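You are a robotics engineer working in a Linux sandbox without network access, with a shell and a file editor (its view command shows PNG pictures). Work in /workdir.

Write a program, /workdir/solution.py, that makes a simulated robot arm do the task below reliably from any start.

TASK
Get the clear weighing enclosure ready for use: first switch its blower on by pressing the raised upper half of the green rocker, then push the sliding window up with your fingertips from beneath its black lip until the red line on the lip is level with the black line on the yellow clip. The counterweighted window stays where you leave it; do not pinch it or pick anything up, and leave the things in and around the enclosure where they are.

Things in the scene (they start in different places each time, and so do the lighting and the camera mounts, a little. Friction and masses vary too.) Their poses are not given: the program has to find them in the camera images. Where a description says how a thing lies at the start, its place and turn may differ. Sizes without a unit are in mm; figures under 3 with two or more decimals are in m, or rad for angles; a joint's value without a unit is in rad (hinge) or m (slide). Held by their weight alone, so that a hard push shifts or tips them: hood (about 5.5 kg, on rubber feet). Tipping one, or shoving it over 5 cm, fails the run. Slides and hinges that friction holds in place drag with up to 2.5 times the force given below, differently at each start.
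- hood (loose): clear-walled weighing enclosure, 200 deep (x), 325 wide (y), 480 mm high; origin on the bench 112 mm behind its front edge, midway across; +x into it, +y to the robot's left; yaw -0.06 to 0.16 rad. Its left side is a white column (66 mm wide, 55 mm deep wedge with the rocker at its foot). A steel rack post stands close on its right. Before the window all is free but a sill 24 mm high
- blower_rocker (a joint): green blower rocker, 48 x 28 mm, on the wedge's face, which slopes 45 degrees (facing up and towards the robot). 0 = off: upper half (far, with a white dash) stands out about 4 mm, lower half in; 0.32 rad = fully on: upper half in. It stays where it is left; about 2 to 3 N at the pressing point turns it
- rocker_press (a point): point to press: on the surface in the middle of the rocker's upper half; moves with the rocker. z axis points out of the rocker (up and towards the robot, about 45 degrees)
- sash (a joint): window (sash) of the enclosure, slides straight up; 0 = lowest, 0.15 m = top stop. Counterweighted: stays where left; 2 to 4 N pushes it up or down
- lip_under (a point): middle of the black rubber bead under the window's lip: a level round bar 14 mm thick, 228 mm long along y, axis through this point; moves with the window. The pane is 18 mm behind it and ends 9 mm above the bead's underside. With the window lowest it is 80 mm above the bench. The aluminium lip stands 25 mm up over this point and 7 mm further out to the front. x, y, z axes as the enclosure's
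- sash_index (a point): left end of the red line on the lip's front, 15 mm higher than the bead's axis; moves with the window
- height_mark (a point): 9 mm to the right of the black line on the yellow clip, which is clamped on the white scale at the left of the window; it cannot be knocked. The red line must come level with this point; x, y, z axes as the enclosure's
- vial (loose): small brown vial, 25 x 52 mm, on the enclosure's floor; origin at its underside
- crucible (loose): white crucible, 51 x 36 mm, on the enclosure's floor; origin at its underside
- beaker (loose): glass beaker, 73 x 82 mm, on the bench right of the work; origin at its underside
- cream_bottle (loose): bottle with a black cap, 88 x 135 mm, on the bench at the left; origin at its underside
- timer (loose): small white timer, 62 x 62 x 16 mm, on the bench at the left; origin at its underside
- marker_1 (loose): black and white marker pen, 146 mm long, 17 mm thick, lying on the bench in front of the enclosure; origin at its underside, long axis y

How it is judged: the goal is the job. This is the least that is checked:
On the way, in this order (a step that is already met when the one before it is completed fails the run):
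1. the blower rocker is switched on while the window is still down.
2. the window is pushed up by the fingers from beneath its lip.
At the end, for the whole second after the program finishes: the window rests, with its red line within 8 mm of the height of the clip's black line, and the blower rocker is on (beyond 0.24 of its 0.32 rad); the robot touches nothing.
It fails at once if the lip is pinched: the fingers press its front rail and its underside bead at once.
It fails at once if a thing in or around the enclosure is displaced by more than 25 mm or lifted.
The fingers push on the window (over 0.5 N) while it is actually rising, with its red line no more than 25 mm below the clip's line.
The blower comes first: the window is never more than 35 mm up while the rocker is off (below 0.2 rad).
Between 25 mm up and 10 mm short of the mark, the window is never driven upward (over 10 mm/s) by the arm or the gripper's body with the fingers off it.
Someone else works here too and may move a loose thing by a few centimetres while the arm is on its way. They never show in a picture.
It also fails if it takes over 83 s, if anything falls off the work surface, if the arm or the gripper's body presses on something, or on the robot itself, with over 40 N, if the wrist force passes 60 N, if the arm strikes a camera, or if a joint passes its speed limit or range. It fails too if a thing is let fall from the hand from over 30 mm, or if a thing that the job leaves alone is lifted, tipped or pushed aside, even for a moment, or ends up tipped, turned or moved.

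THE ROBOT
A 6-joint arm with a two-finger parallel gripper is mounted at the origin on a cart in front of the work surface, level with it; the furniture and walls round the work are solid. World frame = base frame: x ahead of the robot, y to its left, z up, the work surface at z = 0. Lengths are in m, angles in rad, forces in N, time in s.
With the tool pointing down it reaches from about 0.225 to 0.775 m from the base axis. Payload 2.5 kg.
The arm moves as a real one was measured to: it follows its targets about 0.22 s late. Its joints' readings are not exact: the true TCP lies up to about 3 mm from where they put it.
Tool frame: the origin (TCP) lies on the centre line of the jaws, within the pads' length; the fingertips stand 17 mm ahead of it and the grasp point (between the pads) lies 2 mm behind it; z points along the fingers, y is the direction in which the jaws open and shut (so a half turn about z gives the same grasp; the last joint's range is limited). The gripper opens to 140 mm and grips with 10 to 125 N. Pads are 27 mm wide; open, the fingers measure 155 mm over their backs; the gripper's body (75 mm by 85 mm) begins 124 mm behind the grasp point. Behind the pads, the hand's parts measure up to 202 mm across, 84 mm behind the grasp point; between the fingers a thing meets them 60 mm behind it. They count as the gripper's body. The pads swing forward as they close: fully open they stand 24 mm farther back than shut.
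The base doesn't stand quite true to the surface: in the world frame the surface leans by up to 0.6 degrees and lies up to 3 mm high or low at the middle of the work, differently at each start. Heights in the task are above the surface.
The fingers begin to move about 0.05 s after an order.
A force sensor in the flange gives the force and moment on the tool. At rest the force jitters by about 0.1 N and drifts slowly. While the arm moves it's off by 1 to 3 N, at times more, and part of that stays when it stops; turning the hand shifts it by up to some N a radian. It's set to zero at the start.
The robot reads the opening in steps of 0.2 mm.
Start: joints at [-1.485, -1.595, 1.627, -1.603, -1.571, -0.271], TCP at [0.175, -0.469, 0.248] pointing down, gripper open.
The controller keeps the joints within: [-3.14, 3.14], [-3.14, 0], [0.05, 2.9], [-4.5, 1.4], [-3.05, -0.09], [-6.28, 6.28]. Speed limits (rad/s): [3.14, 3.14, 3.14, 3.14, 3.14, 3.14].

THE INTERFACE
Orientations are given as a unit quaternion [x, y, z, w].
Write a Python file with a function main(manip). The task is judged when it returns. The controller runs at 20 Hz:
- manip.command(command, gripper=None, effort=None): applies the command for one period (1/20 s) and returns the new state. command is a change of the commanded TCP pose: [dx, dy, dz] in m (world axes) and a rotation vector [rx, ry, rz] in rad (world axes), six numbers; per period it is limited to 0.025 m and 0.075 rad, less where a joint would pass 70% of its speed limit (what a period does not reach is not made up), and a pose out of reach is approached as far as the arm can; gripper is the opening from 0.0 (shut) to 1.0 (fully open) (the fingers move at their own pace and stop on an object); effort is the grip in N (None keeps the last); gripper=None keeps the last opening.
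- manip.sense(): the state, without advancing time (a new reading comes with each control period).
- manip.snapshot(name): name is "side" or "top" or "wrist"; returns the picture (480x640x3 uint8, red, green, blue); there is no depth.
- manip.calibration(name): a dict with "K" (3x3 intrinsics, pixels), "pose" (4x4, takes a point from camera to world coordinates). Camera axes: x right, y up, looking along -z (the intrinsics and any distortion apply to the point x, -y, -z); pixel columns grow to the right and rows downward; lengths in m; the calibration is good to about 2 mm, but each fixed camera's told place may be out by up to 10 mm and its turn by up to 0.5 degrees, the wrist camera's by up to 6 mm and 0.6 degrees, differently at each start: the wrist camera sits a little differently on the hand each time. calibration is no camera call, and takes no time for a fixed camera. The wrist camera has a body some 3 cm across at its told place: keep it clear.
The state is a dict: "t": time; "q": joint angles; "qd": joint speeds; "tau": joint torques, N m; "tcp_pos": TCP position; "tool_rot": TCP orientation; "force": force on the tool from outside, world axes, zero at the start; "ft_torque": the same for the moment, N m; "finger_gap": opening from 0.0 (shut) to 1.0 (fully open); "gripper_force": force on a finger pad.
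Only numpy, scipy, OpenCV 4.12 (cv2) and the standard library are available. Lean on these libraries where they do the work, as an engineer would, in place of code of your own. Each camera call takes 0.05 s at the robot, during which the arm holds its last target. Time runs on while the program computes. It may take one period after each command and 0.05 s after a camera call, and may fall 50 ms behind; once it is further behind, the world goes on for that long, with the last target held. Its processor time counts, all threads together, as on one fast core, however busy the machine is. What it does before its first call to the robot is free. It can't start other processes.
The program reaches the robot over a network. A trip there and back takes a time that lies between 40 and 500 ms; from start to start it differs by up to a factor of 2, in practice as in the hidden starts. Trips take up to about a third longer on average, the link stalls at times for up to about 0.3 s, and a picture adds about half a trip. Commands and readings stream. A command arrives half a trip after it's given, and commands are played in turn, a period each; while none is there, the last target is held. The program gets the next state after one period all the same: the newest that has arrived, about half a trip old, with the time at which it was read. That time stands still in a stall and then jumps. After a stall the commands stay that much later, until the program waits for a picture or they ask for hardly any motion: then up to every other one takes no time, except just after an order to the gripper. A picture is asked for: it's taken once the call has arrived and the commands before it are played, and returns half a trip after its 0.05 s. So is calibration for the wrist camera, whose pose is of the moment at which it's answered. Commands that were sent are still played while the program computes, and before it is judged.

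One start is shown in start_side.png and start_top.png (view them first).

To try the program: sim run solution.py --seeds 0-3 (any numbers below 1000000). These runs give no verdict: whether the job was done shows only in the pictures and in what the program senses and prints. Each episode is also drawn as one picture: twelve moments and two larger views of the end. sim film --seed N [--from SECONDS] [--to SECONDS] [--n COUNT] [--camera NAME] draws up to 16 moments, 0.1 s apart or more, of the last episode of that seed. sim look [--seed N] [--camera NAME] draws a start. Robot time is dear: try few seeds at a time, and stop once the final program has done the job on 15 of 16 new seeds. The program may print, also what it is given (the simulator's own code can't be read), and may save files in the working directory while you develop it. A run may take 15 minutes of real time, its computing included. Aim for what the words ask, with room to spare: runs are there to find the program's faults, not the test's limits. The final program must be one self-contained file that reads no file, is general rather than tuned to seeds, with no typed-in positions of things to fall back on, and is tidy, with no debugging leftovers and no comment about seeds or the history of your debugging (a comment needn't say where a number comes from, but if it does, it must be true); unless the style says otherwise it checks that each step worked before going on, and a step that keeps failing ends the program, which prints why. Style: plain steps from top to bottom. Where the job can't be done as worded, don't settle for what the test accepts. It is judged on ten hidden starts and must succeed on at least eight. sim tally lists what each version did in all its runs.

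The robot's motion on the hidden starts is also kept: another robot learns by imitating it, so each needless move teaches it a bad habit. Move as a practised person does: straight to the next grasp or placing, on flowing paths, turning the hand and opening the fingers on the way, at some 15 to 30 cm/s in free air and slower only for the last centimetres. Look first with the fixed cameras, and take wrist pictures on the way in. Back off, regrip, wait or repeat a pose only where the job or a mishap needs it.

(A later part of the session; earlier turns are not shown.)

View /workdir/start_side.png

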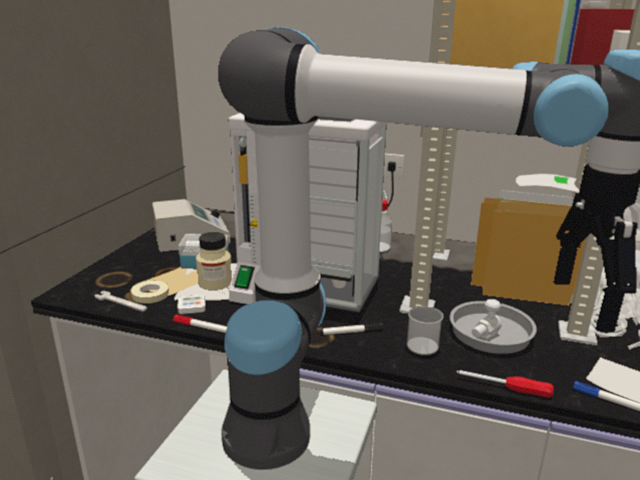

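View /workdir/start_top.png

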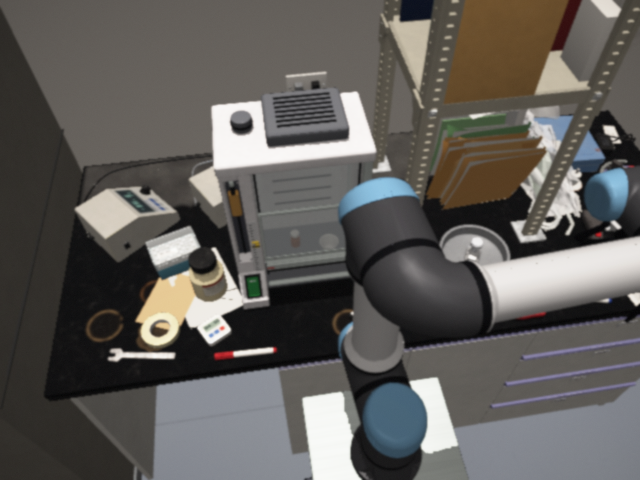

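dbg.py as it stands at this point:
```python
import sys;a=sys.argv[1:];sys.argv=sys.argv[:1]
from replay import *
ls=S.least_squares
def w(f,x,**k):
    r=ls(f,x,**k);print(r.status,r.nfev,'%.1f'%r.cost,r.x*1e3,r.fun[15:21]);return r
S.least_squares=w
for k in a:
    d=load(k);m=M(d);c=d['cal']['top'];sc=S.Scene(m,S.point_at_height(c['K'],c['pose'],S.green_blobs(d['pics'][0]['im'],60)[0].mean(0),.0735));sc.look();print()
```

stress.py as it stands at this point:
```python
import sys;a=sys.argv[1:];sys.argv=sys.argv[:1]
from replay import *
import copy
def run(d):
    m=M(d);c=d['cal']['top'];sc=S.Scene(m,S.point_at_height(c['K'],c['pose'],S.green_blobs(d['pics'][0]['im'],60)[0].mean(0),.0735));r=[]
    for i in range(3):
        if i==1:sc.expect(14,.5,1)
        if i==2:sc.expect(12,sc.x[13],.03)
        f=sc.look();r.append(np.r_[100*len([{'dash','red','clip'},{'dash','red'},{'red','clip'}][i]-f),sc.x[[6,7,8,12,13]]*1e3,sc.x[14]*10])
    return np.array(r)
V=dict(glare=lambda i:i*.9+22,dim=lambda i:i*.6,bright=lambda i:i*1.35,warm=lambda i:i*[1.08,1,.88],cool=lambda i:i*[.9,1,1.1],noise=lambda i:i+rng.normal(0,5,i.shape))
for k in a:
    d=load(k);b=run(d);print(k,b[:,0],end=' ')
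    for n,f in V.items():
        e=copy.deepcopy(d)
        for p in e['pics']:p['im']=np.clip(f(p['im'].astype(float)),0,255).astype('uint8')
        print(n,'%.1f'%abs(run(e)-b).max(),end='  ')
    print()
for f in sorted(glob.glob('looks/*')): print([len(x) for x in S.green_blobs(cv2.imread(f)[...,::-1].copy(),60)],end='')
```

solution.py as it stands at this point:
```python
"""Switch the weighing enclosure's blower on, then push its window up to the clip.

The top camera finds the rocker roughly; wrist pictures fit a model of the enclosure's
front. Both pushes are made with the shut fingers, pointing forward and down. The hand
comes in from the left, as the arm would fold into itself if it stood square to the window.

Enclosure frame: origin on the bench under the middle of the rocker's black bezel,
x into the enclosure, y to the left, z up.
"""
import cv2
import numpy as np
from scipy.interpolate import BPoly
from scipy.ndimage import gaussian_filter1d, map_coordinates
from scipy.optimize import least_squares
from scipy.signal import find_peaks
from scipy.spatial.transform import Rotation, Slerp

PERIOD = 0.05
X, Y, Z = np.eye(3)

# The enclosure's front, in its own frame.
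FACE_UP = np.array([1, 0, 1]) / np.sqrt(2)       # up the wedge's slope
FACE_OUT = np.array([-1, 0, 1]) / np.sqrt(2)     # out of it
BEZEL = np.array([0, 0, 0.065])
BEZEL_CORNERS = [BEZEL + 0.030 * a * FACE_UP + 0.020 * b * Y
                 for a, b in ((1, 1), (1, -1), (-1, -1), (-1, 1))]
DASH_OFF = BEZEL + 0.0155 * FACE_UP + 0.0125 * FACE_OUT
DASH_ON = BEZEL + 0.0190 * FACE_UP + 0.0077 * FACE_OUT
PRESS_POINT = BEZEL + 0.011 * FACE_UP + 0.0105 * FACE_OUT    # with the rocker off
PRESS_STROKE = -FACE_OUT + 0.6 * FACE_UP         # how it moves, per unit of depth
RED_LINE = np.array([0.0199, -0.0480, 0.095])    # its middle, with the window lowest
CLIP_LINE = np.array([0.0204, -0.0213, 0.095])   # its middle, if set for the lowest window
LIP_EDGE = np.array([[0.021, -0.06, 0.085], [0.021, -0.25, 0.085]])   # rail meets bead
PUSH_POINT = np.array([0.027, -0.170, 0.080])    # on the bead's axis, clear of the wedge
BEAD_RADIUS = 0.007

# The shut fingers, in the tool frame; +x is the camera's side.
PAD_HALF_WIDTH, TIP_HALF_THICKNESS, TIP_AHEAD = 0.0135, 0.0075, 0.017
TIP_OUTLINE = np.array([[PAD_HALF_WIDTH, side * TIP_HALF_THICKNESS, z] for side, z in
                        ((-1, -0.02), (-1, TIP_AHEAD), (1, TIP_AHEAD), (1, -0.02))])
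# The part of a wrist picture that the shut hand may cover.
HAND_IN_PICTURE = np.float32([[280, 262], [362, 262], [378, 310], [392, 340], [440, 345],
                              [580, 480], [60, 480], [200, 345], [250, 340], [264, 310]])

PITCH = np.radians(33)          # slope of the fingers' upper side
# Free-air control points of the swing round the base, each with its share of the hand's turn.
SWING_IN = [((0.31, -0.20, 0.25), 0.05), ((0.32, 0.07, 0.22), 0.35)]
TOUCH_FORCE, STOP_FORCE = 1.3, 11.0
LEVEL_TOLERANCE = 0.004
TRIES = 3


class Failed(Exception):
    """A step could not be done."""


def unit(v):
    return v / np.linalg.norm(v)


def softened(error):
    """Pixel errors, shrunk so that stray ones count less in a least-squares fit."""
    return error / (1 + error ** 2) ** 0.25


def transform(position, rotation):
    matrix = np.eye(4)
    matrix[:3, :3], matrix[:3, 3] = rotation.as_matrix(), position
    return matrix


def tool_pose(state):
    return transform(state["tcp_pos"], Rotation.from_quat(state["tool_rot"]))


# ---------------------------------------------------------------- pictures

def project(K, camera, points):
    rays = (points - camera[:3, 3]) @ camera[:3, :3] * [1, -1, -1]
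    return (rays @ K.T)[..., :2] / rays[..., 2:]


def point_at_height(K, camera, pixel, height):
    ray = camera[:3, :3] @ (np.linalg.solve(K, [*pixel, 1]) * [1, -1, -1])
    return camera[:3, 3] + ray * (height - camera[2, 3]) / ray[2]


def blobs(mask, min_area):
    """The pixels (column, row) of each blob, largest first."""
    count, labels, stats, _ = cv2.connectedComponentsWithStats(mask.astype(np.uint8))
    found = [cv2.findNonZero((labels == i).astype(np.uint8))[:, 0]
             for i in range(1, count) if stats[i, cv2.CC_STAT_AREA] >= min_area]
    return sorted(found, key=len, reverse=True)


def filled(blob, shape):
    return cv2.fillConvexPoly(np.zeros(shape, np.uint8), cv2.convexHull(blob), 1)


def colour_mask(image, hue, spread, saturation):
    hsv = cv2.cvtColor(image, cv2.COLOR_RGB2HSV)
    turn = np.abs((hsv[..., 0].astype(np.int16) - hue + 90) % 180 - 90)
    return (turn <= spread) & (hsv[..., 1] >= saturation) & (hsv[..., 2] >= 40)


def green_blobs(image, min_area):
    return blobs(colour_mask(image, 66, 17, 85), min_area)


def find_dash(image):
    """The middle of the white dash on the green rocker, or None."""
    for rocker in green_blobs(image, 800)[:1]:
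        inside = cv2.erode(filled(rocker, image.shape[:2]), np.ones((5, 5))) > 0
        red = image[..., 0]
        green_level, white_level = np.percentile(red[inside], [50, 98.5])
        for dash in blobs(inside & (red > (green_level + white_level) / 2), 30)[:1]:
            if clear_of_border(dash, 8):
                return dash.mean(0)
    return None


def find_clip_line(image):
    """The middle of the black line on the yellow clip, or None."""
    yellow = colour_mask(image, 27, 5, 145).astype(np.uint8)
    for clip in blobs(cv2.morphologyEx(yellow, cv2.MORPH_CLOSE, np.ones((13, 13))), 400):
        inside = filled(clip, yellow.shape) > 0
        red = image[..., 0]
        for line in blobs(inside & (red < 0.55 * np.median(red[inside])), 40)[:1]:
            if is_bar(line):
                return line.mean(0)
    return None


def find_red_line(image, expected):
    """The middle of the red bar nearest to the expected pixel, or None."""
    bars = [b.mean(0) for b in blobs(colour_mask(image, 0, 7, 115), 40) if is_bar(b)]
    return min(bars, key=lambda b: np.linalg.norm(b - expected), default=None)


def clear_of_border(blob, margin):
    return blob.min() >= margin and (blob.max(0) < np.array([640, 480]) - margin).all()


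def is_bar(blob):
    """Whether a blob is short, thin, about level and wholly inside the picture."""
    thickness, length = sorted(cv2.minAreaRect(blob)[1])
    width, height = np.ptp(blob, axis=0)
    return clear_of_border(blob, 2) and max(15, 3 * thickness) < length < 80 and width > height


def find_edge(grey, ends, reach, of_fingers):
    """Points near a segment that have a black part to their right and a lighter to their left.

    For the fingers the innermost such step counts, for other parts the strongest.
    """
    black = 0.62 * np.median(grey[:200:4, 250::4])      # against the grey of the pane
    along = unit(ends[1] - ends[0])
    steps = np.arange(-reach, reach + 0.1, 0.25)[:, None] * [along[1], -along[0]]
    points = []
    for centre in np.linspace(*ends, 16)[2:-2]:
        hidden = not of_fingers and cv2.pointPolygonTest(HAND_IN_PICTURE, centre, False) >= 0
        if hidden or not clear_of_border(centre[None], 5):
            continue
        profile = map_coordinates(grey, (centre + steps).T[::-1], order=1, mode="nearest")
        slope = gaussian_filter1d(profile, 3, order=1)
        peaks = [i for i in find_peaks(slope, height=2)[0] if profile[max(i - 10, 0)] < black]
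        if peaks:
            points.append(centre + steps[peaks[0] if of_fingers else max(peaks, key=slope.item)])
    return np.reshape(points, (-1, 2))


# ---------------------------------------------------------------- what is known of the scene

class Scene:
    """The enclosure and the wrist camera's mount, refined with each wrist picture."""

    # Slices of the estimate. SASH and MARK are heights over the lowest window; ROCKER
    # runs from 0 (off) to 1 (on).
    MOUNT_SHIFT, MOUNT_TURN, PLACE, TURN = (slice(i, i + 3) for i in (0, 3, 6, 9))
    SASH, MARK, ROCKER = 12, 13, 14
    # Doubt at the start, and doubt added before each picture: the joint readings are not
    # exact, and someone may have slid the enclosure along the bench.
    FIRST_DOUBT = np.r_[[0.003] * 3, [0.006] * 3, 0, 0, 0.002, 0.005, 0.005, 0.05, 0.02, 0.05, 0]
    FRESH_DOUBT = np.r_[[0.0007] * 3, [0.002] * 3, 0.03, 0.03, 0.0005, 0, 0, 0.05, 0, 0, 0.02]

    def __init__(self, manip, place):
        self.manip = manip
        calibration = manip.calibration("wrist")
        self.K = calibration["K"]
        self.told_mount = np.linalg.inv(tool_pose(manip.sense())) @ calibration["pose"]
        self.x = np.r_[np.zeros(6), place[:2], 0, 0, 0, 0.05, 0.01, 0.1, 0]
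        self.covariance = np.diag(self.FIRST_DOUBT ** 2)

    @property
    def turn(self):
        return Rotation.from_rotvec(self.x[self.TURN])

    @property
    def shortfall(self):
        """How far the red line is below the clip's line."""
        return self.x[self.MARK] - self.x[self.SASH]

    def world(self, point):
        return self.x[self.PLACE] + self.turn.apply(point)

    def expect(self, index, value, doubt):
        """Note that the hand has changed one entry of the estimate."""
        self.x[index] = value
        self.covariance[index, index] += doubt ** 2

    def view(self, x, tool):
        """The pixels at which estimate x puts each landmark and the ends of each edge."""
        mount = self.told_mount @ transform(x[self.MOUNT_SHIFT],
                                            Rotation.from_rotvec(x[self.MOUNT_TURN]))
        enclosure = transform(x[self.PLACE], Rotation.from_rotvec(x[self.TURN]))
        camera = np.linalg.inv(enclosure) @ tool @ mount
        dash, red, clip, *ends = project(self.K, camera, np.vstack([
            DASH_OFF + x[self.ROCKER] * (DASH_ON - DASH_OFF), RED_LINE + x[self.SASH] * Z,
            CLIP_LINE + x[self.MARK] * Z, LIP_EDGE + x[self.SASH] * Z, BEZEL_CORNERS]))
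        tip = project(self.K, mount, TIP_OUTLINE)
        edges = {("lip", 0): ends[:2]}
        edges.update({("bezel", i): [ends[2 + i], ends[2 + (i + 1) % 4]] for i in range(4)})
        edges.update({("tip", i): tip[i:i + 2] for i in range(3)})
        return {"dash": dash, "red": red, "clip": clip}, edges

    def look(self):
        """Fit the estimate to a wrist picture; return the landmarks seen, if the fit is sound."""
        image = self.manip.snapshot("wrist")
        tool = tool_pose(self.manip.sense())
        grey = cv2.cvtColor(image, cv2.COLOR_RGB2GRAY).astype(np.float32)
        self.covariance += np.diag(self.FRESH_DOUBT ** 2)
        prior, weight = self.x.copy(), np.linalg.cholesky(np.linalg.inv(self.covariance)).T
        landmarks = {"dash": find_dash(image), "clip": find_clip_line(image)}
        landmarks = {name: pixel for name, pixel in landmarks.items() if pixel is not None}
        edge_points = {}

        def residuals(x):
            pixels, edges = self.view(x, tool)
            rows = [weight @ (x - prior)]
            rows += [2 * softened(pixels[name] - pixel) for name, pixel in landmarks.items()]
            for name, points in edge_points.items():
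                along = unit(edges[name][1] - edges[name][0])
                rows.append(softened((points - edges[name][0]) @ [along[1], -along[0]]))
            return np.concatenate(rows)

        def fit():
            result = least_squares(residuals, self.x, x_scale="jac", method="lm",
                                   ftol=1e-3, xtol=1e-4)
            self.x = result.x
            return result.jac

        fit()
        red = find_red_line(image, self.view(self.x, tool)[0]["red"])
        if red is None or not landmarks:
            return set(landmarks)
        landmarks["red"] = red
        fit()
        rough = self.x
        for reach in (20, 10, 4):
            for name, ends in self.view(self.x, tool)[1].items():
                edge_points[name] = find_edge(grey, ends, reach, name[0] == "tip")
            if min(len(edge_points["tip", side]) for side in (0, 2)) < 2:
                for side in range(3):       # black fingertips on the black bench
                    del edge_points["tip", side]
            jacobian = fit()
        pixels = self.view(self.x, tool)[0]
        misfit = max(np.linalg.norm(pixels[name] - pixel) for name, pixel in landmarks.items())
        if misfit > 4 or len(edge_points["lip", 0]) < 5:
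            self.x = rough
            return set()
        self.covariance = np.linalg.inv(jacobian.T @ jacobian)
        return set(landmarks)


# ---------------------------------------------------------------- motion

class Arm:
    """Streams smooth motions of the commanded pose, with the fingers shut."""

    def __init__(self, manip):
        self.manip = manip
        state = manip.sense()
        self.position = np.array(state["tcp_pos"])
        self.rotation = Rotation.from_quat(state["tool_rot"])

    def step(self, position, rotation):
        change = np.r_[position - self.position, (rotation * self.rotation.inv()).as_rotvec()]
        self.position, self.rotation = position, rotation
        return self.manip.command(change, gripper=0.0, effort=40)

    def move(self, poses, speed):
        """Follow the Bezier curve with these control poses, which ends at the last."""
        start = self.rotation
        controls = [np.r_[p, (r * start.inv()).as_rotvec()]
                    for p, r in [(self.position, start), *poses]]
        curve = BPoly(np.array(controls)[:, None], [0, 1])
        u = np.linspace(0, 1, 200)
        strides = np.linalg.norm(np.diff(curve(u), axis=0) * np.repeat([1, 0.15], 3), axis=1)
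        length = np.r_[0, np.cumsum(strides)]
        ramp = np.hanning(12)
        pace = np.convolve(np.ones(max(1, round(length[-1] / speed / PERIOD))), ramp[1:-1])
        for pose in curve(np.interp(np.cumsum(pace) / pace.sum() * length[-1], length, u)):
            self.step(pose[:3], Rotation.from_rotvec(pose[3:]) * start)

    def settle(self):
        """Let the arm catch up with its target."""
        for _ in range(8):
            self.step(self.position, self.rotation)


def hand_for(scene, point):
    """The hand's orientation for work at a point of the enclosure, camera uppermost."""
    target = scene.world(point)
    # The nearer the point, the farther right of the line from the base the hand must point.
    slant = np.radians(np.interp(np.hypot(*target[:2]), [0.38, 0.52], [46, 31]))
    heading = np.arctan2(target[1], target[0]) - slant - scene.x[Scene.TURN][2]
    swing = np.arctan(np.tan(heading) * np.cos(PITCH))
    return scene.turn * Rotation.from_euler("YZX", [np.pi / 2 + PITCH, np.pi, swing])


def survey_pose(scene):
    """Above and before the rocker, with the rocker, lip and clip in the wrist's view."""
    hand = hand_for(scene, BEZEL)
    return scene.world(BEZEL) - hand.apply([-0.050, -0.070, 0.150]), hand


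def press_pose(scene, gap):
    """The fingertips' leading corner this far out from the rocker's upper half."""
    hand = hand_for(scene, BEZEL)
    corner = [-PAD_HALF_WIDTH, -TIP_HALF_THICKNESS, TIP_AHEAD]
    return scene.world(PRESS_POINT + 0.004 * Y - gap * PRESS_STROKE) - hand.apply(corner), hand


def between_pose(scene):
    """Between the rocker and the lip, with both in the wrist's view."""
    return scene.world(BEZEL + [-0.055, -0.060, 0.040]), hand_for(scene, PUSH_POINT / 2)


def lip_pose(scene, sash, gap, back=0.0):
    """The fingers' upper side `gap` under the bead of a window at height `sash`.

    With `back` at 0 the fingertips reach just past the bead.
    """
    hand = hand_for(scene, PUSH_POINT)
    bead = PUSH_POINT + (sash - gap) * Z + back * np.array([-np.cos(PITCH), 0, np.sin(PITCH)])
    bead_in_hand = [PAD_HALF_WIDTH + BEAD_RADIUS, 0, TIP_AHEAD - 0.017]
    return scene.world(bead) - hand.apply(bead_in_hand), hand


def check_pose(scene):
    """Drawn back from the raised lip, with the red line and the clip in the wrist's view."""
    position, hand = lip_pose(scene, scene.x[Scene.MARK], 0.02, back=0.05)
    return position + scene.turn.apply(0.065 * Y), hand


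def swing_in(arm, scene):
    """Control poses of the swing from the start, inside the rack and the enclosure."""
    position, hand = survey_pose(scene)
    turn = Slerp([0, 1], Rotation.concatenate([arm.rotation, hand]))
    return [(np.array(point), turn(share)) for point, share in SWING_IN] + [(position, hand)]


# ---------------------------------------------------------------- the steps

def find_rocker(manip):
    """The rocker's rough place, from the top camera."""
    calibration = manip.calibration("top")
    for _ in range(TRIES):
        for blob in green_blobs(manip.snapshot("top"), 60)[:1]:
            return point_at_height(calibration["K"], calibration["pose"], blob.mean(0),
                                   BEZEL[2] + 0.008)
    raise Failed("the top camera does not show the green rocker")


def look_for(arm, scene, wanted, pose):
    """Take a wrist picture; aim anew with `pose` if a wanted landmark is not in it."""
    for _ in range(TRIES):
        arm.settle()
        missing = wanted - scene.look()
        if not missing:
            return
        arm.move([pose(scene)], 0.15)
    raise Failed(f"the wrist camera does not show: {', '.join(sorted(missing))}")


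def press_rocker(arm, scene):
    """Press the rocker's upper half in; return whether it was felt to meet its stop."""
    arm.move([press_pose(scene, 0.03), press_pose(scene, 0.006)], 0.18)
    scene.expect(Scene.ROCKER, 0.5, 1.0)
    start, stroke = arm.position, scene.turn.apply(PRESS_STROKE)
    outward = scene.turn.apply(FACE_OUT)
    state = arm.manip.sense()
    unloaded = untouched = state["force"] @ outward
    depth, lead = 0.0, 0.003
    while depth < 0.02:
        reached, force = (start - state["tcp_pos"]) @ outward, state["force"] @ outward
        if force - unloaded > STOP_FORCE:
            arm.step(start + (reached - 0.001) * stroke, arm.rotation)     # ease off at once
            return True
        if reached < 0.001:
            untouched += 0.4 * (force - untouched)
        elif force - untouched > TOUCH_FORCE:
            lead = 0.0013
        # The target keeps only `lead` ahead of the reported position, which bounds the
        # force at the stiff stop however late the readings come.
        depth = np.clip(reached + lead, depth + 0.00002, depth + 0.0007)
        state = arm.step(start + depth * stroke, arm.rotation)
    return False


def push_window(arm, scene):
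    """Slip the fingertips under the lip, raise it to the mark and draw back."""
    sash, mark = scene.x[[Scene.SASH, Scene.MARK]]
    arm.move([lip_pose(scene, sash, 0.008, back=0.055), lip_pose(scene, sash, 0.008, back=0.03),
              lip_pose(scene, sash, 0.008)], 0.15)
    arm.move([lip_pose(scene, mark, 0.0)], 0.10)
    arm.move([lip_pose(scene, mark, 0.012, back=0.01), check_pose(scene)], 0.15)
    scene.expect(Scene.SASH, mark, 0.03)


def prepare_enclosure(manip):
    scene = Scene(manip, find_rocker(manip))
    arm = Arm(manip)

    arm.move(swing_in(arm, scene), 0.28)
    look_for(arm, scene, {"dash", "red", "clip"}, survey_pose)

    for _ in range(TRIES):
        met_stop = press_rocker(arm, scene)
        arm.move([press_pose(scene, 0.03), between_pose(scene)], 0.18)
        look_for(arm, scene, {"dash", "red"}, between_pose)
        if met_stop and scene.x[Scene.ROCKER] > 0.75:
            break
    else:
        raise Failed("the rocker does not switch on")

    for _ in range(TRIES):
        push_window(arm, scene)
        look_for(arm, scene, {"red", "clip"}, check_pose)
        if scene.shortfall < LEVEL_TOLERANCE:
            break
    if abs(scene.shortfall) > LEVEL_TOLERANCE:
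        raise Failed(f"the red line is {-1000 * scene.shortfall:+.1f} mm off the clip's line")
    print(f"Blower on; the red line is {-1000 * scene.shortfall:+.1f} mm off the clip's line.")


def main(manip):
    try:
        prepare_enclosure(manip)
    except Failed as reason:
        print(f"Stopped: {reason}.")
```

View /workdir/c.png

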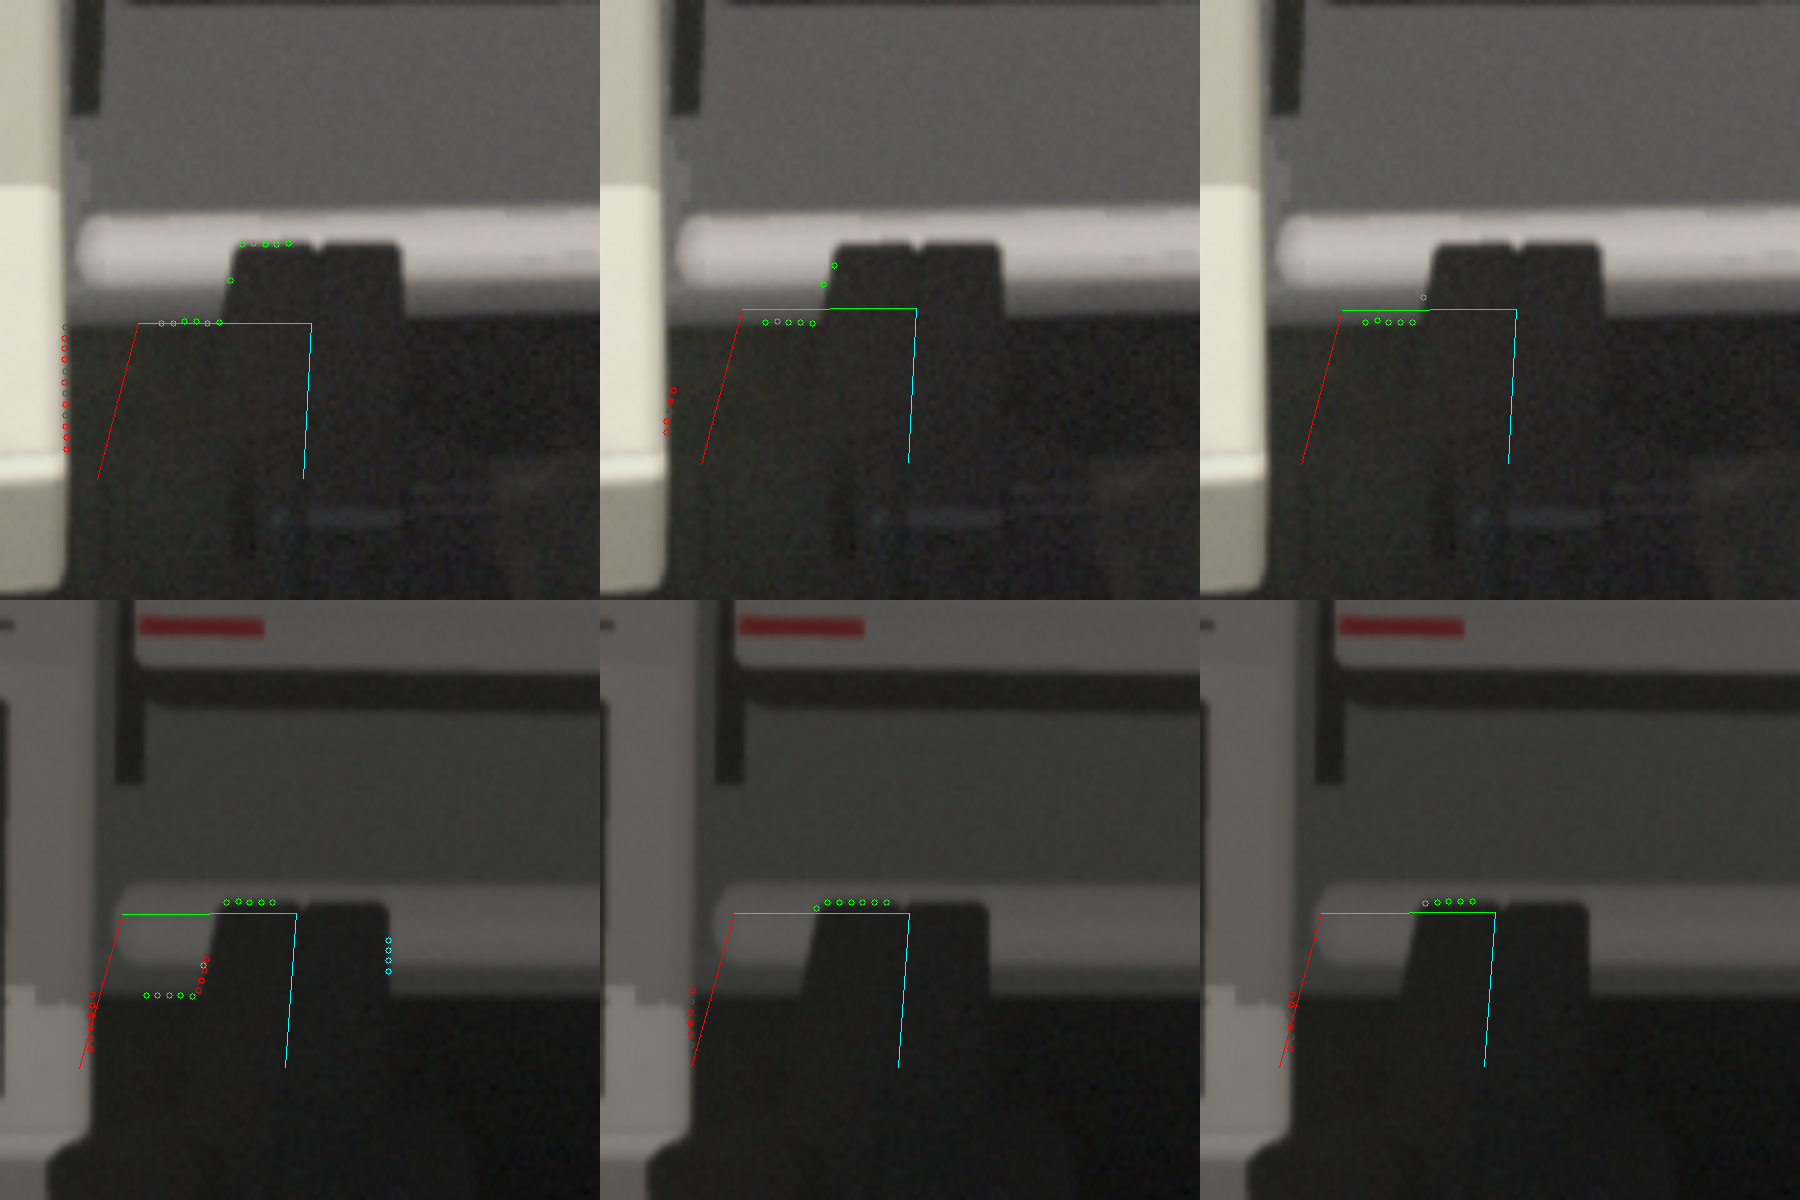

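```bash
cd /workdir; python dbg.py 2 9; grep -n "DOUBT =" solution.py
```

```text
2 15 350.3 [  6.7   6.2  -1.4  10.3 -12.4  -0.8 476.6 182.1  -1.8  -0.6  -1.   13.4  10.   79.6  -0.8] [ 0.4 -0.2 -0.1 -0. ]
2 7 353.3 [  6.4   4.6  -3.1   6.9  -7.   -4.6 472.  183.9  -0.8  -4.9  -1.1 -39.3  14.6  78.9  -0.5] [ 0.4 -0.1  0.8  0.  -1.3 -0. ]
2 5 355.0 [  6.2   3.6  -4.2   5.9  -6.   -5.5 469.2 183.8  -0.1  -5.8  -0.4 -19.4  13.6  77.9   1.4] [ 1.3  0.4  0.7  0.  -0.7 -0.3]
2 2 355.1 [  6.2   3.6  -4.2   5.9  -6.   -5.5 469.2 183.8  -0.1  -5.8  -0.4 -19.4  13.6  77.9   1.7] [ 1.3  0.4  0.7  0.  -0.7 -0.3]
2 2 355.2 [  6.2   3.5  -4.3   5.8  -5.9  -5.5 469.  183.8  -0.   -5.8  -0.4 -19.4  13.6  77.8   1.4] [ 1.3  0.4  0.7  0.  -0.7 -0.3]

4 9 0.2 [ -0.   -0.3  -0.   -0.5  -0.2   0.4 453.3 210.2   0.1   0.2   0.   42.4  10.  101.8   0. ] [ 0.  0. -0.  0.]
4 6 0.4 [ -0.1  -0.6  -0.4  -1.2   1.3  -0.8 452.4 210.7   0.3  -1.    0.   24.2   5.6 101.7   0.2] [ 0.   0.   0.1 -0.  -0.2 -0. ]
4 11 23.0 [  1.6   4.2   0.4   2.4   1.8  -0.3 460.4 210.1   0.7  -1.5  -0.5 -23.1   8.4 104.1  -0.7] [-1.1 -0.3  0.4 -0.  -0.5 -0.4]
4 3 4.1 [  1.5   4.1  -0.2   2.5   1.2  -1.  460.9 209.9   0.2  -1.6  -0.6 -23.9   8.4 104.1  -0.8] [-1.1 -0.3  0.4 -0.  -0.5 -0.4]
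4 3 4.1 [  1.5   4.1  -0.2   2.6   1.2  -1.  460.9 209.9   0.2  -1.6  -0.6 -24.1   8.4 104.1  -0.8] [-1.1 -0.3  0.4 -0.  -0.5 -0.4]

183:    FIRST_DOUBT = np.r_[[0.003] * 3, [0.006] * 3, 0, 0, 0.002, 0.005, 0.005, 0.05, 0.02, 0.05, 0]
184:    FRESH_DOUBT = np.r_[[0.0007] * 3, [0.002] * 3, 0.03, 0.03, 0.0005, 0, 0, 0.05, 0, 0, 0.02]
```

```bash
cd /workdir; python - <<'E'
s=open('solution.py').read()
def rep(a,b):
    global s
    assert a in s,a
    s=s.replace(a,b)
rep('''def green_blobs(image, min_area):
    return blobs(colour_mask(image, 66, 17, 85), min_area)
''','''def find_green(image, min_area):
    """The pixels of the most vivid green blob, which is the rocker, or None."""
    saturation = cv2.cvtColor(image, cv2.COLOR_RGB2HSV)[..., 1]
    return max(blobs(colour_mask(image, 66, 17, 95), min_area), default=None,
               key=lambda blob: saturation[blob[:, 1], blob[:, 0]].mean())
''')
a=s.index("    for rocker in green_blobs");b=s.index("def find_clip_line")
s=s[:a]+'''    rocker = find_green(image, 800)
    if rocker is None:
        return None
    inside = cv2.erode(filled(rocker, image.shape[:2]), np.ones((5, 5))) > 0
    red = image[..., 0]
    green_level, white_level = np.percentile(red[inside], [50, 98.5])
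    dashes = blobs(inside & (red > (green_level + white_level) / 2), 30)
    return dashes[0].mean(0) if dashes and clear_of_border(dashes[0], 8) else None


'''+s[b:]
rep('''        for blob in green_blobs(manip.snapshot("top"), 60)[:1]:
            return point_at_height(calibration["K"], calibration["pose"], blob.mean(0),''','''        rocker = find_green(manip.snapshot("top"), 80)
        if rocker is not None:
            return point_at_height(calibration["K"], calibration["pose"], rocker.mean(0),''')
open('solution.py','w').write(s)
s=open('stress.py').read()
s=s.replace("S.green_blobs(d['pics'][0]['im'],60)[0]","S.find_green(d['pics'][0]['im'],80)").replace("def run(d):","def run(d,x0=None):").replace(";r=[]\n",";r=[]\n    if x0 is not None: sc.x[:6]=x0\n")
s=s.replace("    print()\n","""    xs=d['pics'][2]['x'][:6];print('mount',np.array([abs(run(d,xs+np.r_[rng.uniform(-.006,.006,2),0,rng.uniform(-.007,.007,3)])-b)[0,:4].max() for _ in range(12)]))\n""")
s=s[:s.index("for f in sorted")]+"""
for f in sorted(glob.glob('looks/*')):
    im=cv2.imread(f)[...,::-1].copy();c=S.find_green(im,80).mean(0);print(c.round(),max(abs(S.find_green(np.clip(v(im.astype(float)),0,255).astype('uint8'),80).mean(0)-c).max() for v in V.values()).round(1),end=' ')
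"""
open('stress.py','w').write(s)
E
python stress.py 0 1 2 3 4 5 6 7 8 9 10
```

```text
0 [0. 0. 0.] glare 0.3  dim 0.0  bright 0.5  warm 0.3  cool 0.1  noise 0.1  mount [0.7 0.4 0.5 0.8 1.  0.8 0.3 0.7 0.7 0.9 0.3 0.9]
1 [0. 0. 0.] glare 0.2  dim 0.1  bright 0.5  warm 0.2  cool 0.2  noise 0.2  mount [0.6 0.5 0.7 0.7 0.7 1.  1.  0.7 0.5 0.8 0.9 0.6]
2 [0. 0. 0.] glare 0.2  dim 0.1  bright 0.4  warm 0.2  cool 0.2  noise 0.3  mount [1.4 1.4 1.7 1.3 1.2 1.4 1.6 1.1 1.4 1.1 1.3 1.3]
3 [0. 0. 0.] glare 0.5  dim 0.1  bright 0.2  warm 0.5  cool 0.3  noise 0.4  mount [2.  1.6 4.1 5.3 9.  9.6 5.4 3.8 3.1 6.9 3.7 1.8]
4 [0. 0. 0.] glare 0.3  dim 0.0  bright 0.4  warm 0.3  cool 0.5  noise 0.1  mount [0.9 1.  1.5 0.8 1.  1.1 0.9 0.8 0.7 1.1 1.4 1.8]
5 [0. 0. 0.] glare 0.3  dim 0.0  bright 0.2  warm 0.1  cool 0.2  noise 0.1  mount [1.8 1.5 1.4 2.1 1.5 1.7 1.2 1.4 1.5 1.6 1.5 1.3]
6 [0. 0. 0.] glare 0.2  dim 0.1  bright 0.3  warm 0.1  cool 0.1  noise 0.1  mount [2.5 1.5 0.7 0.9 0.6 1.4 0.8 1.4 1.5 0.5 1.2 0.7]
7 [0. 0. 0.] glare 0.2  dim 0.1  bright 0.4  warm 0.1  cool 0.3  noise 0.2  mount [0.7 0.6 1.4 1.1 0.9 2.3 1.4 0.6 1.3 1.  1.8 1.1]
8 [0. 0. 0.] glare 0.3  dim 0.2  bright 0.6  warm 0.2  cool 0.2  noise 0.1  mount [7.9 1.2 0.8 0.5 0.8 0.6 1.6 0.6 0.7 1.2 1.6 1.2]
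9 [0. 0. 0.] glare 0.1  dim 0.1  bright 0.1  warm 0.3  cool 0.2  noise 0.2  mount [1.8 1.5 0.8 1.7 1.  0.9 1.2 0.7 1.2 1.4 2.2 1.6]
10 [0. 0. 0.] glare 0.2  dim 0.0  bright 0.4  warm 0.1  cool 0.2  noise 0.2  mount [1.3 1.2 0.7 0.3 0.7 0.5 1.3 0.5 0.8 0.3 0.2 0.4]
[267. 281.] 0.2 [274. 287.] 0.4 [251. 281.] 0.1 [281. 256.] 0.2 [271. 291.] 0.2 [279. 284.] 0.2 [277. 272.] 0.2 [276. 268.] 0.3 [279. 280.] 0.2 [269. 277.] 0.3 [262. 281.] 0.3 [283. 264.] 2.4 [269. 299.] 0.2 [263. 286.] 0.4 [276. 266.] 0.2 [254. 292.] 0.6 [290. 263.] 0.3 [269. 270.] 1.4 [264. 297.] 0.3 [284. 280.] 0.2 [294. 275.] 0.6 [282. 285.] 0.4 [287. 268.] 0.2 [272. 280.] 0.2 [283. 286.] 0.9 [260. 300.] 0.3 [294. 265.] 0.3 [276. 296.] 0.2 [294. 292.] 0.1 [271. 284.] 0.2
```

```bash
cd /workdir; cat solution.py; awk 'length>100' solution.py; python plancheck.py | grep -E "swing|push" | cut -c1-100
```

```text
"""Switch the weighing enclosure's blower on, then push its window up to the clip.

The top camera finds the rocker roughly; wrist pictures fit a model of the enclosure's
front. Both pushes are made with the shut fingers, pointing forward and down. The hand
comes in from the left, as the arm would fold into itself if it stood square to the window.

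Enclosure frame: origin on the bench under the middle of the rocker's black bezel,
x into the enclosure, y to the left, z up.
"""
import cv2
import numpy as np
from scipy.interpolate import BPoly
from scipy.ndimage import gaussian_filter1d, map_coordinates
from scipy.optimize import least_squares
from scipy.signal import find_peaks
from scipy.spatial.transform import Rotation, Slerp

PERIOD = 0.05
X, Y, Z = np.eye(3)

# The enclosure's front, in its own frame.
FACE_UP = np.array([1, 0, 1]) / np.sqrt(2)       # up the wedge's slope
FACE_OUT = np.array([-1, 0, 1]) / np.sqrt(2)     # out of it
BEZEL = np.array([0, 0, 0.065])
BEZEL_CORNERS = [BEZEL + 0.030 * a * FACE_UP + 0.020 * b * Y
                 for a, b in ((1, 1), (1, -1), (-1, -1), (-1, 1))]
DASH_OFF = BEZEL + 0.0155 * FACE_UP + 0.0125 * FACE_OUT
DASH_ON = BEZEL + 0.0190 * FACE_UP + 0.0077 * FACE_OUT
PRESS_POINT = BEZEL + 0.011 * FACE_UP + 0.0105 * FACE_OUT    # with the rocker off
PRESS_STROKE = -FACE_OUT + 0.6 * FACE_UP         # how it moves, per unit of depth
RED_LINE = np.array([0.0199, -0.0480, 0.095])    # its middle, with the window lowest
CLIP_LINE = np.array([0.0204, -0.0213, 0.095])   # its middle, if set for the lowest window
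LIP_EDGE = np.array([[0.021, -0.06, 0.085], [0.021, -0.25, 0.085]])   # rail meets bead
PUSH_POINT = np.array([0.027, -0.170, 0.080])    # on the bead's axis, clear of the wedge
BEAD_RADIUS = 0.007

# The shut fingers, in the tool frame; +x is the camera's side.
PAD_HALF_WIDTH, TIP_HALF_THICKNESS, TIP_AHEAD = 0.0135, 0.0075, 0.017
TIP_OUTLINE = np.array([[PAD_HALF_WIDTH, side * TIP_HALF_THICKNESS, z] for side, z in
                        ((-1, -0.02), (-1, TIP_AHEAD), (1, TIP_AHEAD), (1, -0.02))])
# The part of a wrist picture that the shut hand may cover.
HAND_IN_PICTURE = np.float32([[280, 262], [362, 262], [378, 310], [392, 340], [440, 345],
                              [580, 480], [60, 480], [200, 345], [250, 340], [264, 310]])

PITCH = np.radians(33)          # slope of the fingers' upper side
# Free-air control points of the swing round the base, each with its share of the hand's turn.
SWING_IN = [((0.31, -0.20, 0.25), 0.05), ((0.32, 0.07, 0.22), 0.35)]
TOUCH_FORCE, STOP_FORCE = 1.3, 11.0
LEVEL_TOLERANCE = 0.004
TRIES = 3


class Failed(Exception):
    """A step could not be done."""


def unit(v):
    return v / np.linalg.norm(v)


def softened(error):
    """Pixel errors, shrunk so that stray ones count less in a least-squares fit."""
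    return error / (1 + error ** 2) ** 0.25


def transform(position, rotation):
    matrix = np.eye(4)
    matrix[:3, :3], matrix[:3, 3] = rotation.as_matrix(), position
    return matrix


def tool_pose(state):
    return transform(state["tcp_pos"], Rotation.from_quat(state["tool_rot"]))


# ---------------------------------------------------------------- pictures

def project(K, camera, points):
    rays = (points - camera[:3, 3]) @ camera[:3, :3] * [1, -1, -1]
    return (rays @ K.T)[..., :2] / rays[..., 2:]


def point_at_height(K, camera, pixel, height):
    ray = camera[:3, :3] @ (np.linalg.solve(K, [*pixel, 1]) * [1, -1, -1])
    return camera[:3, 3] + ray * (height - camera[2, 3]) / ray[2]


def blobs(mask, min_area):
    """The pixels (column, row) of each blob, largest first."""
    count, labels, stats, _ = cv2.connectedComponentsWithStats(mask.astype(np.uint8))
    found = [cv2.findNonZero((labels == i).astype(np.uint8))[:, 0]
             for i in range(1, count) if stats[i, cv2.CC_STAT_AREA] >= min_area]
    return sorted(found, key=len, reverse=True)


def filled(blob, shape):
    return cv2.fillConvexPoly(np.zeros(shape, np.uint8), cv2.convexHull(blob), 1)


def colour_mask(image, hue, spread, saturation):
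    hsv = cv2.cvtColor(image, cv2.COLOR_RGB2HSV)
    turn = np.abs((hsv[..., 0].astype(np.int16) - hue + 90) % 180 - 90)
    return (turn <= spread) & (hsv[..., 1] >= saturation) & (hsv[..., 2] >= 40)


def find_green(image, min_area):
    """The pixels of the most vivid green blob, which is the rocker, or None."""
    saturation = cv2.cvtColor(image, cv2.COLOR_RGB2HSV)[..., 1]
    return max(blobs(colour_mask(image, 66, 17, 95), min_area), default=None,
               key=lambda blob: saturation[blob[:, 1], blob[:, 0]].mean())


def find_dash(image):
    """The middle of the white dash on the green rocker, or None."""
    rocker = find_green(image, 800)
    if rocker is None:
        return None
    inside = cv2.erode(filled(rocker, image.shape[:2]), np.ones((5, 5))) > 0
    red = image[..., 0]
    green_level, white_level = np.percentile(red[inside], [50, 98.5])
    dashes = blobs(inside & (red > (green_level + white_level) / 2), 30)
    return dashes[0].mean(0) if dashes and clear_of_border(dashes[0], 8) else None


def find_clip_line(image):
    """The middle of the black line on the yellow clip, or None."""
    yellow = colour_mask(image, 27, 5, 145).astype(np.uint8)
    for clip in blobs(cv2.morphologyEx(yellow, cv2.MORPH_CLOSE, np.ones((13, 13))), 400):
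        inside = filled(clip, yellow.shape) > 0
        red = image[..., 0]
        for line in blobs(inside & (red < 0.55 * np.median(red[inside])), 40)[:1]:
            if is_bar(line):
                return line.mean(0)
    return None


def find_red_line(image, expected):
    """The middle of the red bar nearest to the expected pixel, or None."""
    bars = [b.mean(0) for b in blobs(colour_mask(image, 0, 7, 115), 40) if is_bar(b)]
    return min(bars, key=lambda b: np.linalg.norm(b - expected), default=None)


def clear_of_border(blob, margin):
    return blob.min() >= margin and (blob.max(0) < np.array([640, 480]) - margin).all()


def is_bar(blob):
    """Whether a blob is short, thin, about level and wholly inside the picture."""
    thickness, length = sorted(cv2.minAreaRect(blob)[1])
    width, height = np.ptp(blob, axis=0)
    return clear_of_border(blob, 2) and max(15, 3 * thickness) < length < 80 and width > height


def find_edge(grey, ends, reach, of_fingers):
    """Points near a segment that have a black part to their right and a lighter to their left.

    For the fingers the innermost such step counts, for other parts the strongest.
    """
    black = 0.62 * np.median(grey[:200:4, 250::4])      # against the grey of the pane
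    along = unit(ends[1] - ends[0])
    steps = np.arange(-reach, reach + 0.1, 0.25)[:, None] * [along[1], -along[0]]
    points = []
    for centre in np.linspace(*ends, 16)[2:-2]:
        hidden = not of_fingers and cv2.pointPolygonTest(HAND_IN_PICTURE, centre, False) >= 0
        if hidden or not clear_of_border(centre[None], 5):
            continue
        profile = map_coordinates(grey, (centre + steps).T[::-1], order=1, mode="nearest")
        slope = gaussian_filter1d(profile, 3, order=1)
        peaks = [i for i in find_peaks(slope, height=2)[0] if profile[max(i - 10, 0)] < black]
        if peaks:
            points.append(centre + steps[peaks[0] if of_fingers else max(peaks, key=slope.item)])
    return np.reshape(points, (-1, 2))


# ---------------------------------------------------------------- what is known of the scene

class Scene:
    """The enclosure and the wrist camera's mount, refined with each wrist picture."""

    # Slices of the estimate. SASH and MARK are heights over the lowest window; ROCKER
    # runs from 0 (off) to 1 (on).
    MOUNT_SHIFT, MOUNT_TURN, PLACE, TURN = (slice(i, i + 3) for i in (0, 3, 6, 9))
    SASH, MARK, ROCKER = 12, 13, 14
    # Doubt at the start, and doubt added before each picture: the joint readings are not
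    # exact, and someone may have slid the enclosure along the bench.
    FIRST_DOUBT = np.r_[[0.003] * 3, [0.006] * 3, 0, 0, 0.002, 0.005, 0.005, 0.05, 0.02, 0.05, 0]
    FRESH_DOUBT = np.r_[[0.0007] * 3, [0.002] * 3, 0.03, 0.03, 0.0005, 0, 0, 0.05, 0, 0, 0.02]

    def __init__(self, manip, place):
        self.manip = manip
        calibration = manip.calibration("wrist")
        self.K = calibration["K"]
        self.told_mount = np.linalg.inv(tool_pose(manip.sense())) @ calibration["pose"]
        self.x = np.r_[np.zeros(6), place[:2], 0, 0, 0, 0.05, 0.01, 0.1, 0]
        self.covariance = np.diag(self.FIRST_DOUBT ** 2)

    @property
    def turn(self):
        return Rotation.from_rotvec(self.x[self.TURN])

    @property
    def shortfall(self):
        """How far the red line is below the clip's line."""
        return self.x[self.MARK] - self.x[self.SASH]

    def world(self, point):
        return self.x[self.PLACE] + self.turn.apply(point)

    def expect(self, index, value, doubt):
        """Note that the hand has changed one entry of the estimate."""
        self.x[index] = value
        self.covariance[index, index] += doubt ** 2

    def view(self, x, tool):
        """The pixels at which estimate x puts each landmark and the ends of each edge."""
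        mount = self.told_mount @ transform(x[self.MOUNT_SHIFT],
                                            Rotation.from_rotvec(x[self.MOUNT_TURN]))
        enclosure = transform(x[self.PLACE], Rotation.from_rotvec(x[self.TURN]))
        camera = np.linalg.inv(enclosure) @ tool @ mount
        dash, red, clip, *ends = project(self.K, camera, np.vstack([
            DASH_OFF + x[self.ROCKER] * (DASH_ON - DASH_OFF), RED_LINE + x[self.SASH] * Z,
            CLIP_LINE + x[self.MARK] * Z, LIP_EDGE + x[self.SASH] * Z, BEZEL_CORNERS]))
        tip = project(self.K, mount, TIP_OUTLINE)
        edges = {("lip", 0): ends[:2]}
        edges.update({("bezel", i): [ends[2 + i], ends[2 + (i + 1) % 4]] for i in range(4)})
        edges.update({("tip", i): tip[i:i + 2] for i in range(3)})
        return {"dash": dash, "red": red, "clip": clip}, edges

    def look(self):
        """Fit the estimate to a wrist picture; return the landmarks seen, if the fit is sound."""
        image = self.manip.snapshot("wrist")
        tool = tool_pose(self.manip.sense())
        grey = cv2.cvtColor(image, cv2.COLOR_RGB2GRAY).astype(np.float32)
        self.covariance += np.diag(self.FRESH_DOUBT ** 2)
        prior, weight = self.x.copy(), np.linalg.cholesky(np.linalg.inv(self.covariance)).T
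        landmarks = {"dash": find_dash(image), "clip": find_clip_line(image)}
        landmarks = {name: pixel for name, pixel in landmarks.items() if pixel is not None}
        edge_points = {}

        def residuals(x):
            pixels, edges = self.view(x, tool)
            rows = [weight @ (x - prior)]
            rows += [2 * softened(pixels[name] - pixel) for name, pixel in landmarks.items()]
            for name, points in edge_points.items():
                along = unit(edges[name][1] - edges[name][0])
                rows.append(softened((points - edges[name][0]) @ [along[1], -along[0]]))
            return np.concatenate(rows)

        def fit():
            result = least_squares(residuals, self.x, x_scale="jac", method="lm",
                                   ftol=1e-3, xtol=1e-4)
            self.x = result.x
            return result.jac

        fit()
        red = find_red_line(image, self.view(self.x, tool)[0]["red"])
        if red is None or not landmarks:
            return set(landmarks)
        landmarks["red"] = red
        fit()
        rough = self.x
        for reach in (20, 10, 4):
            for name, ends in self.view(self.x, tool)[1].items():
                edge_points[name] = find_edge(grey, ends, reach, name[0] == "tip")
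            if min(len(edge_points["tip", side]) for side in (0, 2)) < 2:
                for side in range(3):       # black fingertips on the black bench
                    del edge_points["tip", side]
            jacobian = fit()
        pixels = self.view(self.x, tool)[0]
        misfit = max(np.linalg.norm(pixels[name] - pixel) for name, pixel in landmarks.items())
        if misfit > 4 or len(edge_points["lip", 0]) < 5:
            self.x = rough
            return set()
        self.covariance = np.linalg.inv(jacobian.T @ jacobian)
        return set(landmarks)


# ---------------------------------------------------------------- motion

class Arm:
    """Streams smooth motions of the commanded pose, with the fingers shut."""

    def __init__(self, manip):
        self.manip = manip
        state = manip.sense()
        self.position = np.array(state["tcp_pos"])
        self.rotation = Rotation.from_quat(state["tool_rot"])

    def step(self, position, rotation):
        change = np.r_[position - self.position, (rotation * self.rotation.inv()).as_rotvec()]
        self.position, self.rotation = position, rotation
        return self.manip.command(change, gripper=0.0, effort=40)

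    def move(self, poses, speed):
        """Follow the Bezier curve with these control poses, which ends at the last."""
        start = self.rotation
        controls = [np.r_[p, (r * start.inv()).as_rotvec()]
                    for p, r in [(self.position, start), *poses]]
        curve = BPoly(np.array(controls)[:, None], [0, 1])
        u = np.linspace(0, 1, 200)
        strides = np.linalg.norm(np.diff(curve(u), axis=0) * np.repeat([1, 0.15], 3), axis=1)
        length = np.r_[0, np.cumsum(strides)]
        ramp = np.hanning(12)
        pace = np.convolve(np.ones(max(1, round(length[-1] / speed / PERIOD))), ramp[1:-1])
        for pose in curve(np.interp(np.cumsum(pace) / pace.sum() * length[-1], length, u)):
            self.step(pose[:3], Rotation.from_rotvec(pose[3:]) * start)

    def settle(self):
        """Let the arm catch up with its target."""
        for _ in range(8):
            self.step(self.position, self.rotation)


def hand_for(scene, point):
    """The hand's orientation for work at a point of the enclosure, camera uppermost."""
    target = scene.world(point)
    # The nearer the point, the farther right of the line from the base the hand must point.
    slant = np.radians(np.interp(np.hypot(*target[:2]), [0.38, 0.52], [46, 31]))
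    heading = np.arctan2(target[1], target[0]) - slant - scene.x[Scene.TURN][2]
    swing = np.arctan(np.tan(heading) * np.cos(PITCH))
    return scene.turn * Rotation.from_euler("YZX", [np.pi / 2 + PITCH, np.pi, swing])


def survey_pose(scene):
    """Above and before the rocker, with the rocker, lip and clip in the wrist's view."""
    hand = hand_for(scene, BEZEL)
    return scene.world(BEZEL) - hand.apply([-0.050, -0.070, 0.150]), hand


def press_pose(scene, gap):
    """The fingertips' leading corner this far out from the rocker's upper half."""
    hand = hand_for(scene, BEZEL)
    corner = [-PAD_HALF_WIDTH, -TIP_HALF_THICKNESS, TIP_AHEAD]
    return scene.world(PRESS_POINT + 0.004 * Y - gap * PRESS_STROKE) - hand.apply(corner), hand


def between_pose(scene):
    """Between the rocker and the lip, with both in the wrist's view."""
    return scene.world(BEZEL + [-0.055, -0.060, 0.040]), hand_for(scene, PUSH_POINT / 2)


def lip_pose(scene, sash, gap, back=0.0):
    """The fingers' upper side `gap` under the bead of a window at height `sash`.

    With `back` at 0 the fingertips reach just past the bead.
    """
    hand = hand_for(scene, PUSH_POINT)
    bead = PUSH_POINT + (sash - gap) * Z + back * np.array([-np.cos(PITCH), 0, np.sin(PITCH)])
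    bead_in_hand = [PAD_HALF_WIDTH + BEAD_RADIUS, 0, TIP_AHEAD - 0.017]
    return scene.world(bead) - hand.apply(bead_in_hand), hand


def check_pose(scene):
    """Drawn back from the raised lip, with the red line and the clip in the wrist's view."""
    position, hand = lip_pose(scene, scene.x[Scene.MARK], 0.02, back=0.05)
    return position + scene.turn.apply(0.065 * Y), hand


def swing_in(arm, scene):
    """Control poses of the swing from the start, inside the rack and the enclosure."""
    position, hand = survey_pose(scene)
    turn = Slerp([0, 1], Rotation.concatenate([arm.rotation, hand]))
    return [(np.array(point), turn(share)) for point, share in SWING_IN] + [(position, hand)]


# ---------------------------------------------------------------- the steps

def find_rocker(manip):
    """The rocker's rough place, from the top camera."""
    calibration = manip.calibration("top")
    for _ in range(TRIES):
        rocker = find_green(manip.snapshot("top"), 80)
        if rocker is not None:
            return point_at_height(calibration["K"], calibration["pose"], rocker.mean(0),
                                   BEZEL[2] + 0.008)
    raise Failed("the top camera does not show the green rocker")


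def look_for(arm, scene, wanted, pose):
    """Take a wrist picture; aim anew with `pose` if a wanted landmark is not in it."""
    for _ in range(TRIES):
        arm.settle()
        missing = wanted - scene.look()
        if not missing:
            return
        arm.move([pose(scene)], 0.15)
    raise Failed(f"the wrist camera does not show: {', '.join(sorted(missing))}")


def press_rocker(arm, scene):
    """Press the rocker's upper half in; return whether it was felt to meet its stop."""
    arm.move([press_pose(scene, 0.03), press_pose(scene, 0.006)], 0.18)
    scene.expect(Scene.ROCKER, 0.5, 1.0)
    start, stroke = arm.position, scene.turn.apply(PRESS_STROKE)
    outward = scene.turn.apply(FACE_OUT)
    state = arm.manip.sense()
    unloaded = untouched = state["force"] @ outward
    depth, lead = 0.0, 0.003
    while depth < 0.02:
        reached, force = (start - state["tcp_pos"]) @ outward, state["force"] @ outward
        if force - unloaded > STOP_FORCE:
            arm.step(start + (reached - 0.001) * stroke, arm.rotation)     # ease off at once
            return True
        if reached < 0.001:
            untouched += 0.4 * (force - untouched)
        elif force - untouched > TOUCH_FORCE:
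            lead = 0.0013
        # The target keeps only `lead` ahead of the reported position, which bounds the
        # force at the stiff stop however late the readings come.
        depth = np.clip(reached + lead, depth + 0.00002, depth + 0.0007)
        state = arm.step(start + depth * stroke, arm.rotation)
    return False


def push_window(arm, scene):
    """Slip the fingertips under the lip, raise it to the mark and draw back."""
    sash, mark = scene.x[[Scene.SASH, Scene.MARK]]
    arm.move([lip_pose(scene, sash, 0.008, back=0.055), lip_pose(scene, sash, 0.008, back=0.03),
              lip_pose(scene, sash, 0.008)], 0.15)
    arm.move([lip_pose(scene, mark, 0.0)], 0.10)
    arm.move([lip_pose(scene, mark, 0.012, back=0.01), check_pose(scene)], 0.15)
    scene.expect(Scene.SASH, mark, 0.03)


def prepare_enclosure(manip):
    scene = Scene(manip, find_rocker(manip))
    arm = Arm(manip)

    arm.move(swing_in(arm, scene), 0.28)
    look_for(arm, scene, {"dash", "red", "clip"}, survey_pose)

    for _ in range(TRIES):
        met_stop = press_rocker(arm, scene)
        arm.move([press_pose(scene, 0.03), between_pose(scene)], 0.18)
        look_for(arm, scene, {"dash", "red"}, between_pose)
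        if met_stop and scene.x[Scene.ROCKER] > 0.75:
            break
    else:
        raise Failed("the rocker does not switch on")

    for _ in range(TRIES):
        push_window(arm, scene)
        look_for(arm, scene, {"red", "clip"}, check_pose)
        if scene.shortfall < LEVEL_TOLERANCE:
            break
    if abs(scene.shortfall) > LEVEL_TOLERANCE:
        raise Failed(f"the red line is {-1000 * scene.shortfall:+.1f} mm off the clip's line")
    print(f"Blower on; the red line is {-1000 * scene.shortfall:+.1f} mm off the clip's line.")


def main(manip):
    try:
        prepare_enclosure(manip)
    except Failed as reason:
        print(f"Stopped: {reason}.")
  swing   3.0s vmax 1.91 q3max 2.69 q4min -2.55 q5min -2.57 0.040 g-f1 0.101 kn-hood {'dash': [221, 
  push    4.5s vmax 1.14 q3max 2.82 q4min -4.36 q5min -2.65 0.024 g-f1 0.018 hand-wedge {'dash': [-5
  swing   3.0s vmax 1.96 q3max 2.69 q4min -2.52 q5min -2.51 0.044 g-f1 0.057 kn-hood {'dash': [218, 
  push    4.5s vmax 1.31 q3max 2.83 q4min -4.09 q5min -2.67 0.024 w2-u0 0.026 hand-wedge {'dash': [1
  swing   3.2s vmax 1.74 q3max 2.74 q4min -2.99 q5min -2.25 0.050 w1-sh 0.124 hand-col {'dash': [217
  push    4.5s vmax 0.73 q3max 2.77 q4min -4.11 q5min -2.51 0.043 g-f1 0.041 hand-wedge {'dash': [48
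  swing   3.2s vmax 1.82 q3max 2.76 q4min -2.99 q5min -2.24 0.040 w1-sh 0.063 kn-hood {'dash': [214,
  push    4.5s vmax 0.93 q3max 2.78 q4min -3.91 q5min -2.55 0.041 g-f1 0.056 kn-hood {'dash': [75, 4
  swing   3.0s vmax 2.37 q3max 2.73 q4min -3.28 q5min -2.09 0.058 w1-sh 0.122 kn-rack {'dash': [220,
  push    4.5s vmax 0.43 q3max 2.69 q4min -4.19 q5min -2.28 0.057 g-f1 0.028 hand-wedge {'dash': [24
  swing   3.2s vmax 1.98 q3max 2.66 q4min -3.32 q5min -2.01 0.076 g-f1 0.122 hand-col {'dash': [215,
  push    4.5s vmax 0.49 q3max 2.65 q4min -4.00 q5min -2.25 0.059 g-f1 0.057 hand-wedge {'dash': [99
  swing   3.1s vmax 1.90 q3max 2.74 q4min -3.06 q5min -2.20 0.050 w1-sh 0.126 hand-col {'dash': [217
  push    4.5s vmax 0.63 q3max 2.76 q4min -4.15 q5min -2.46 0.046 g-f1 0.040 hand-wedge {'dash': [46
```

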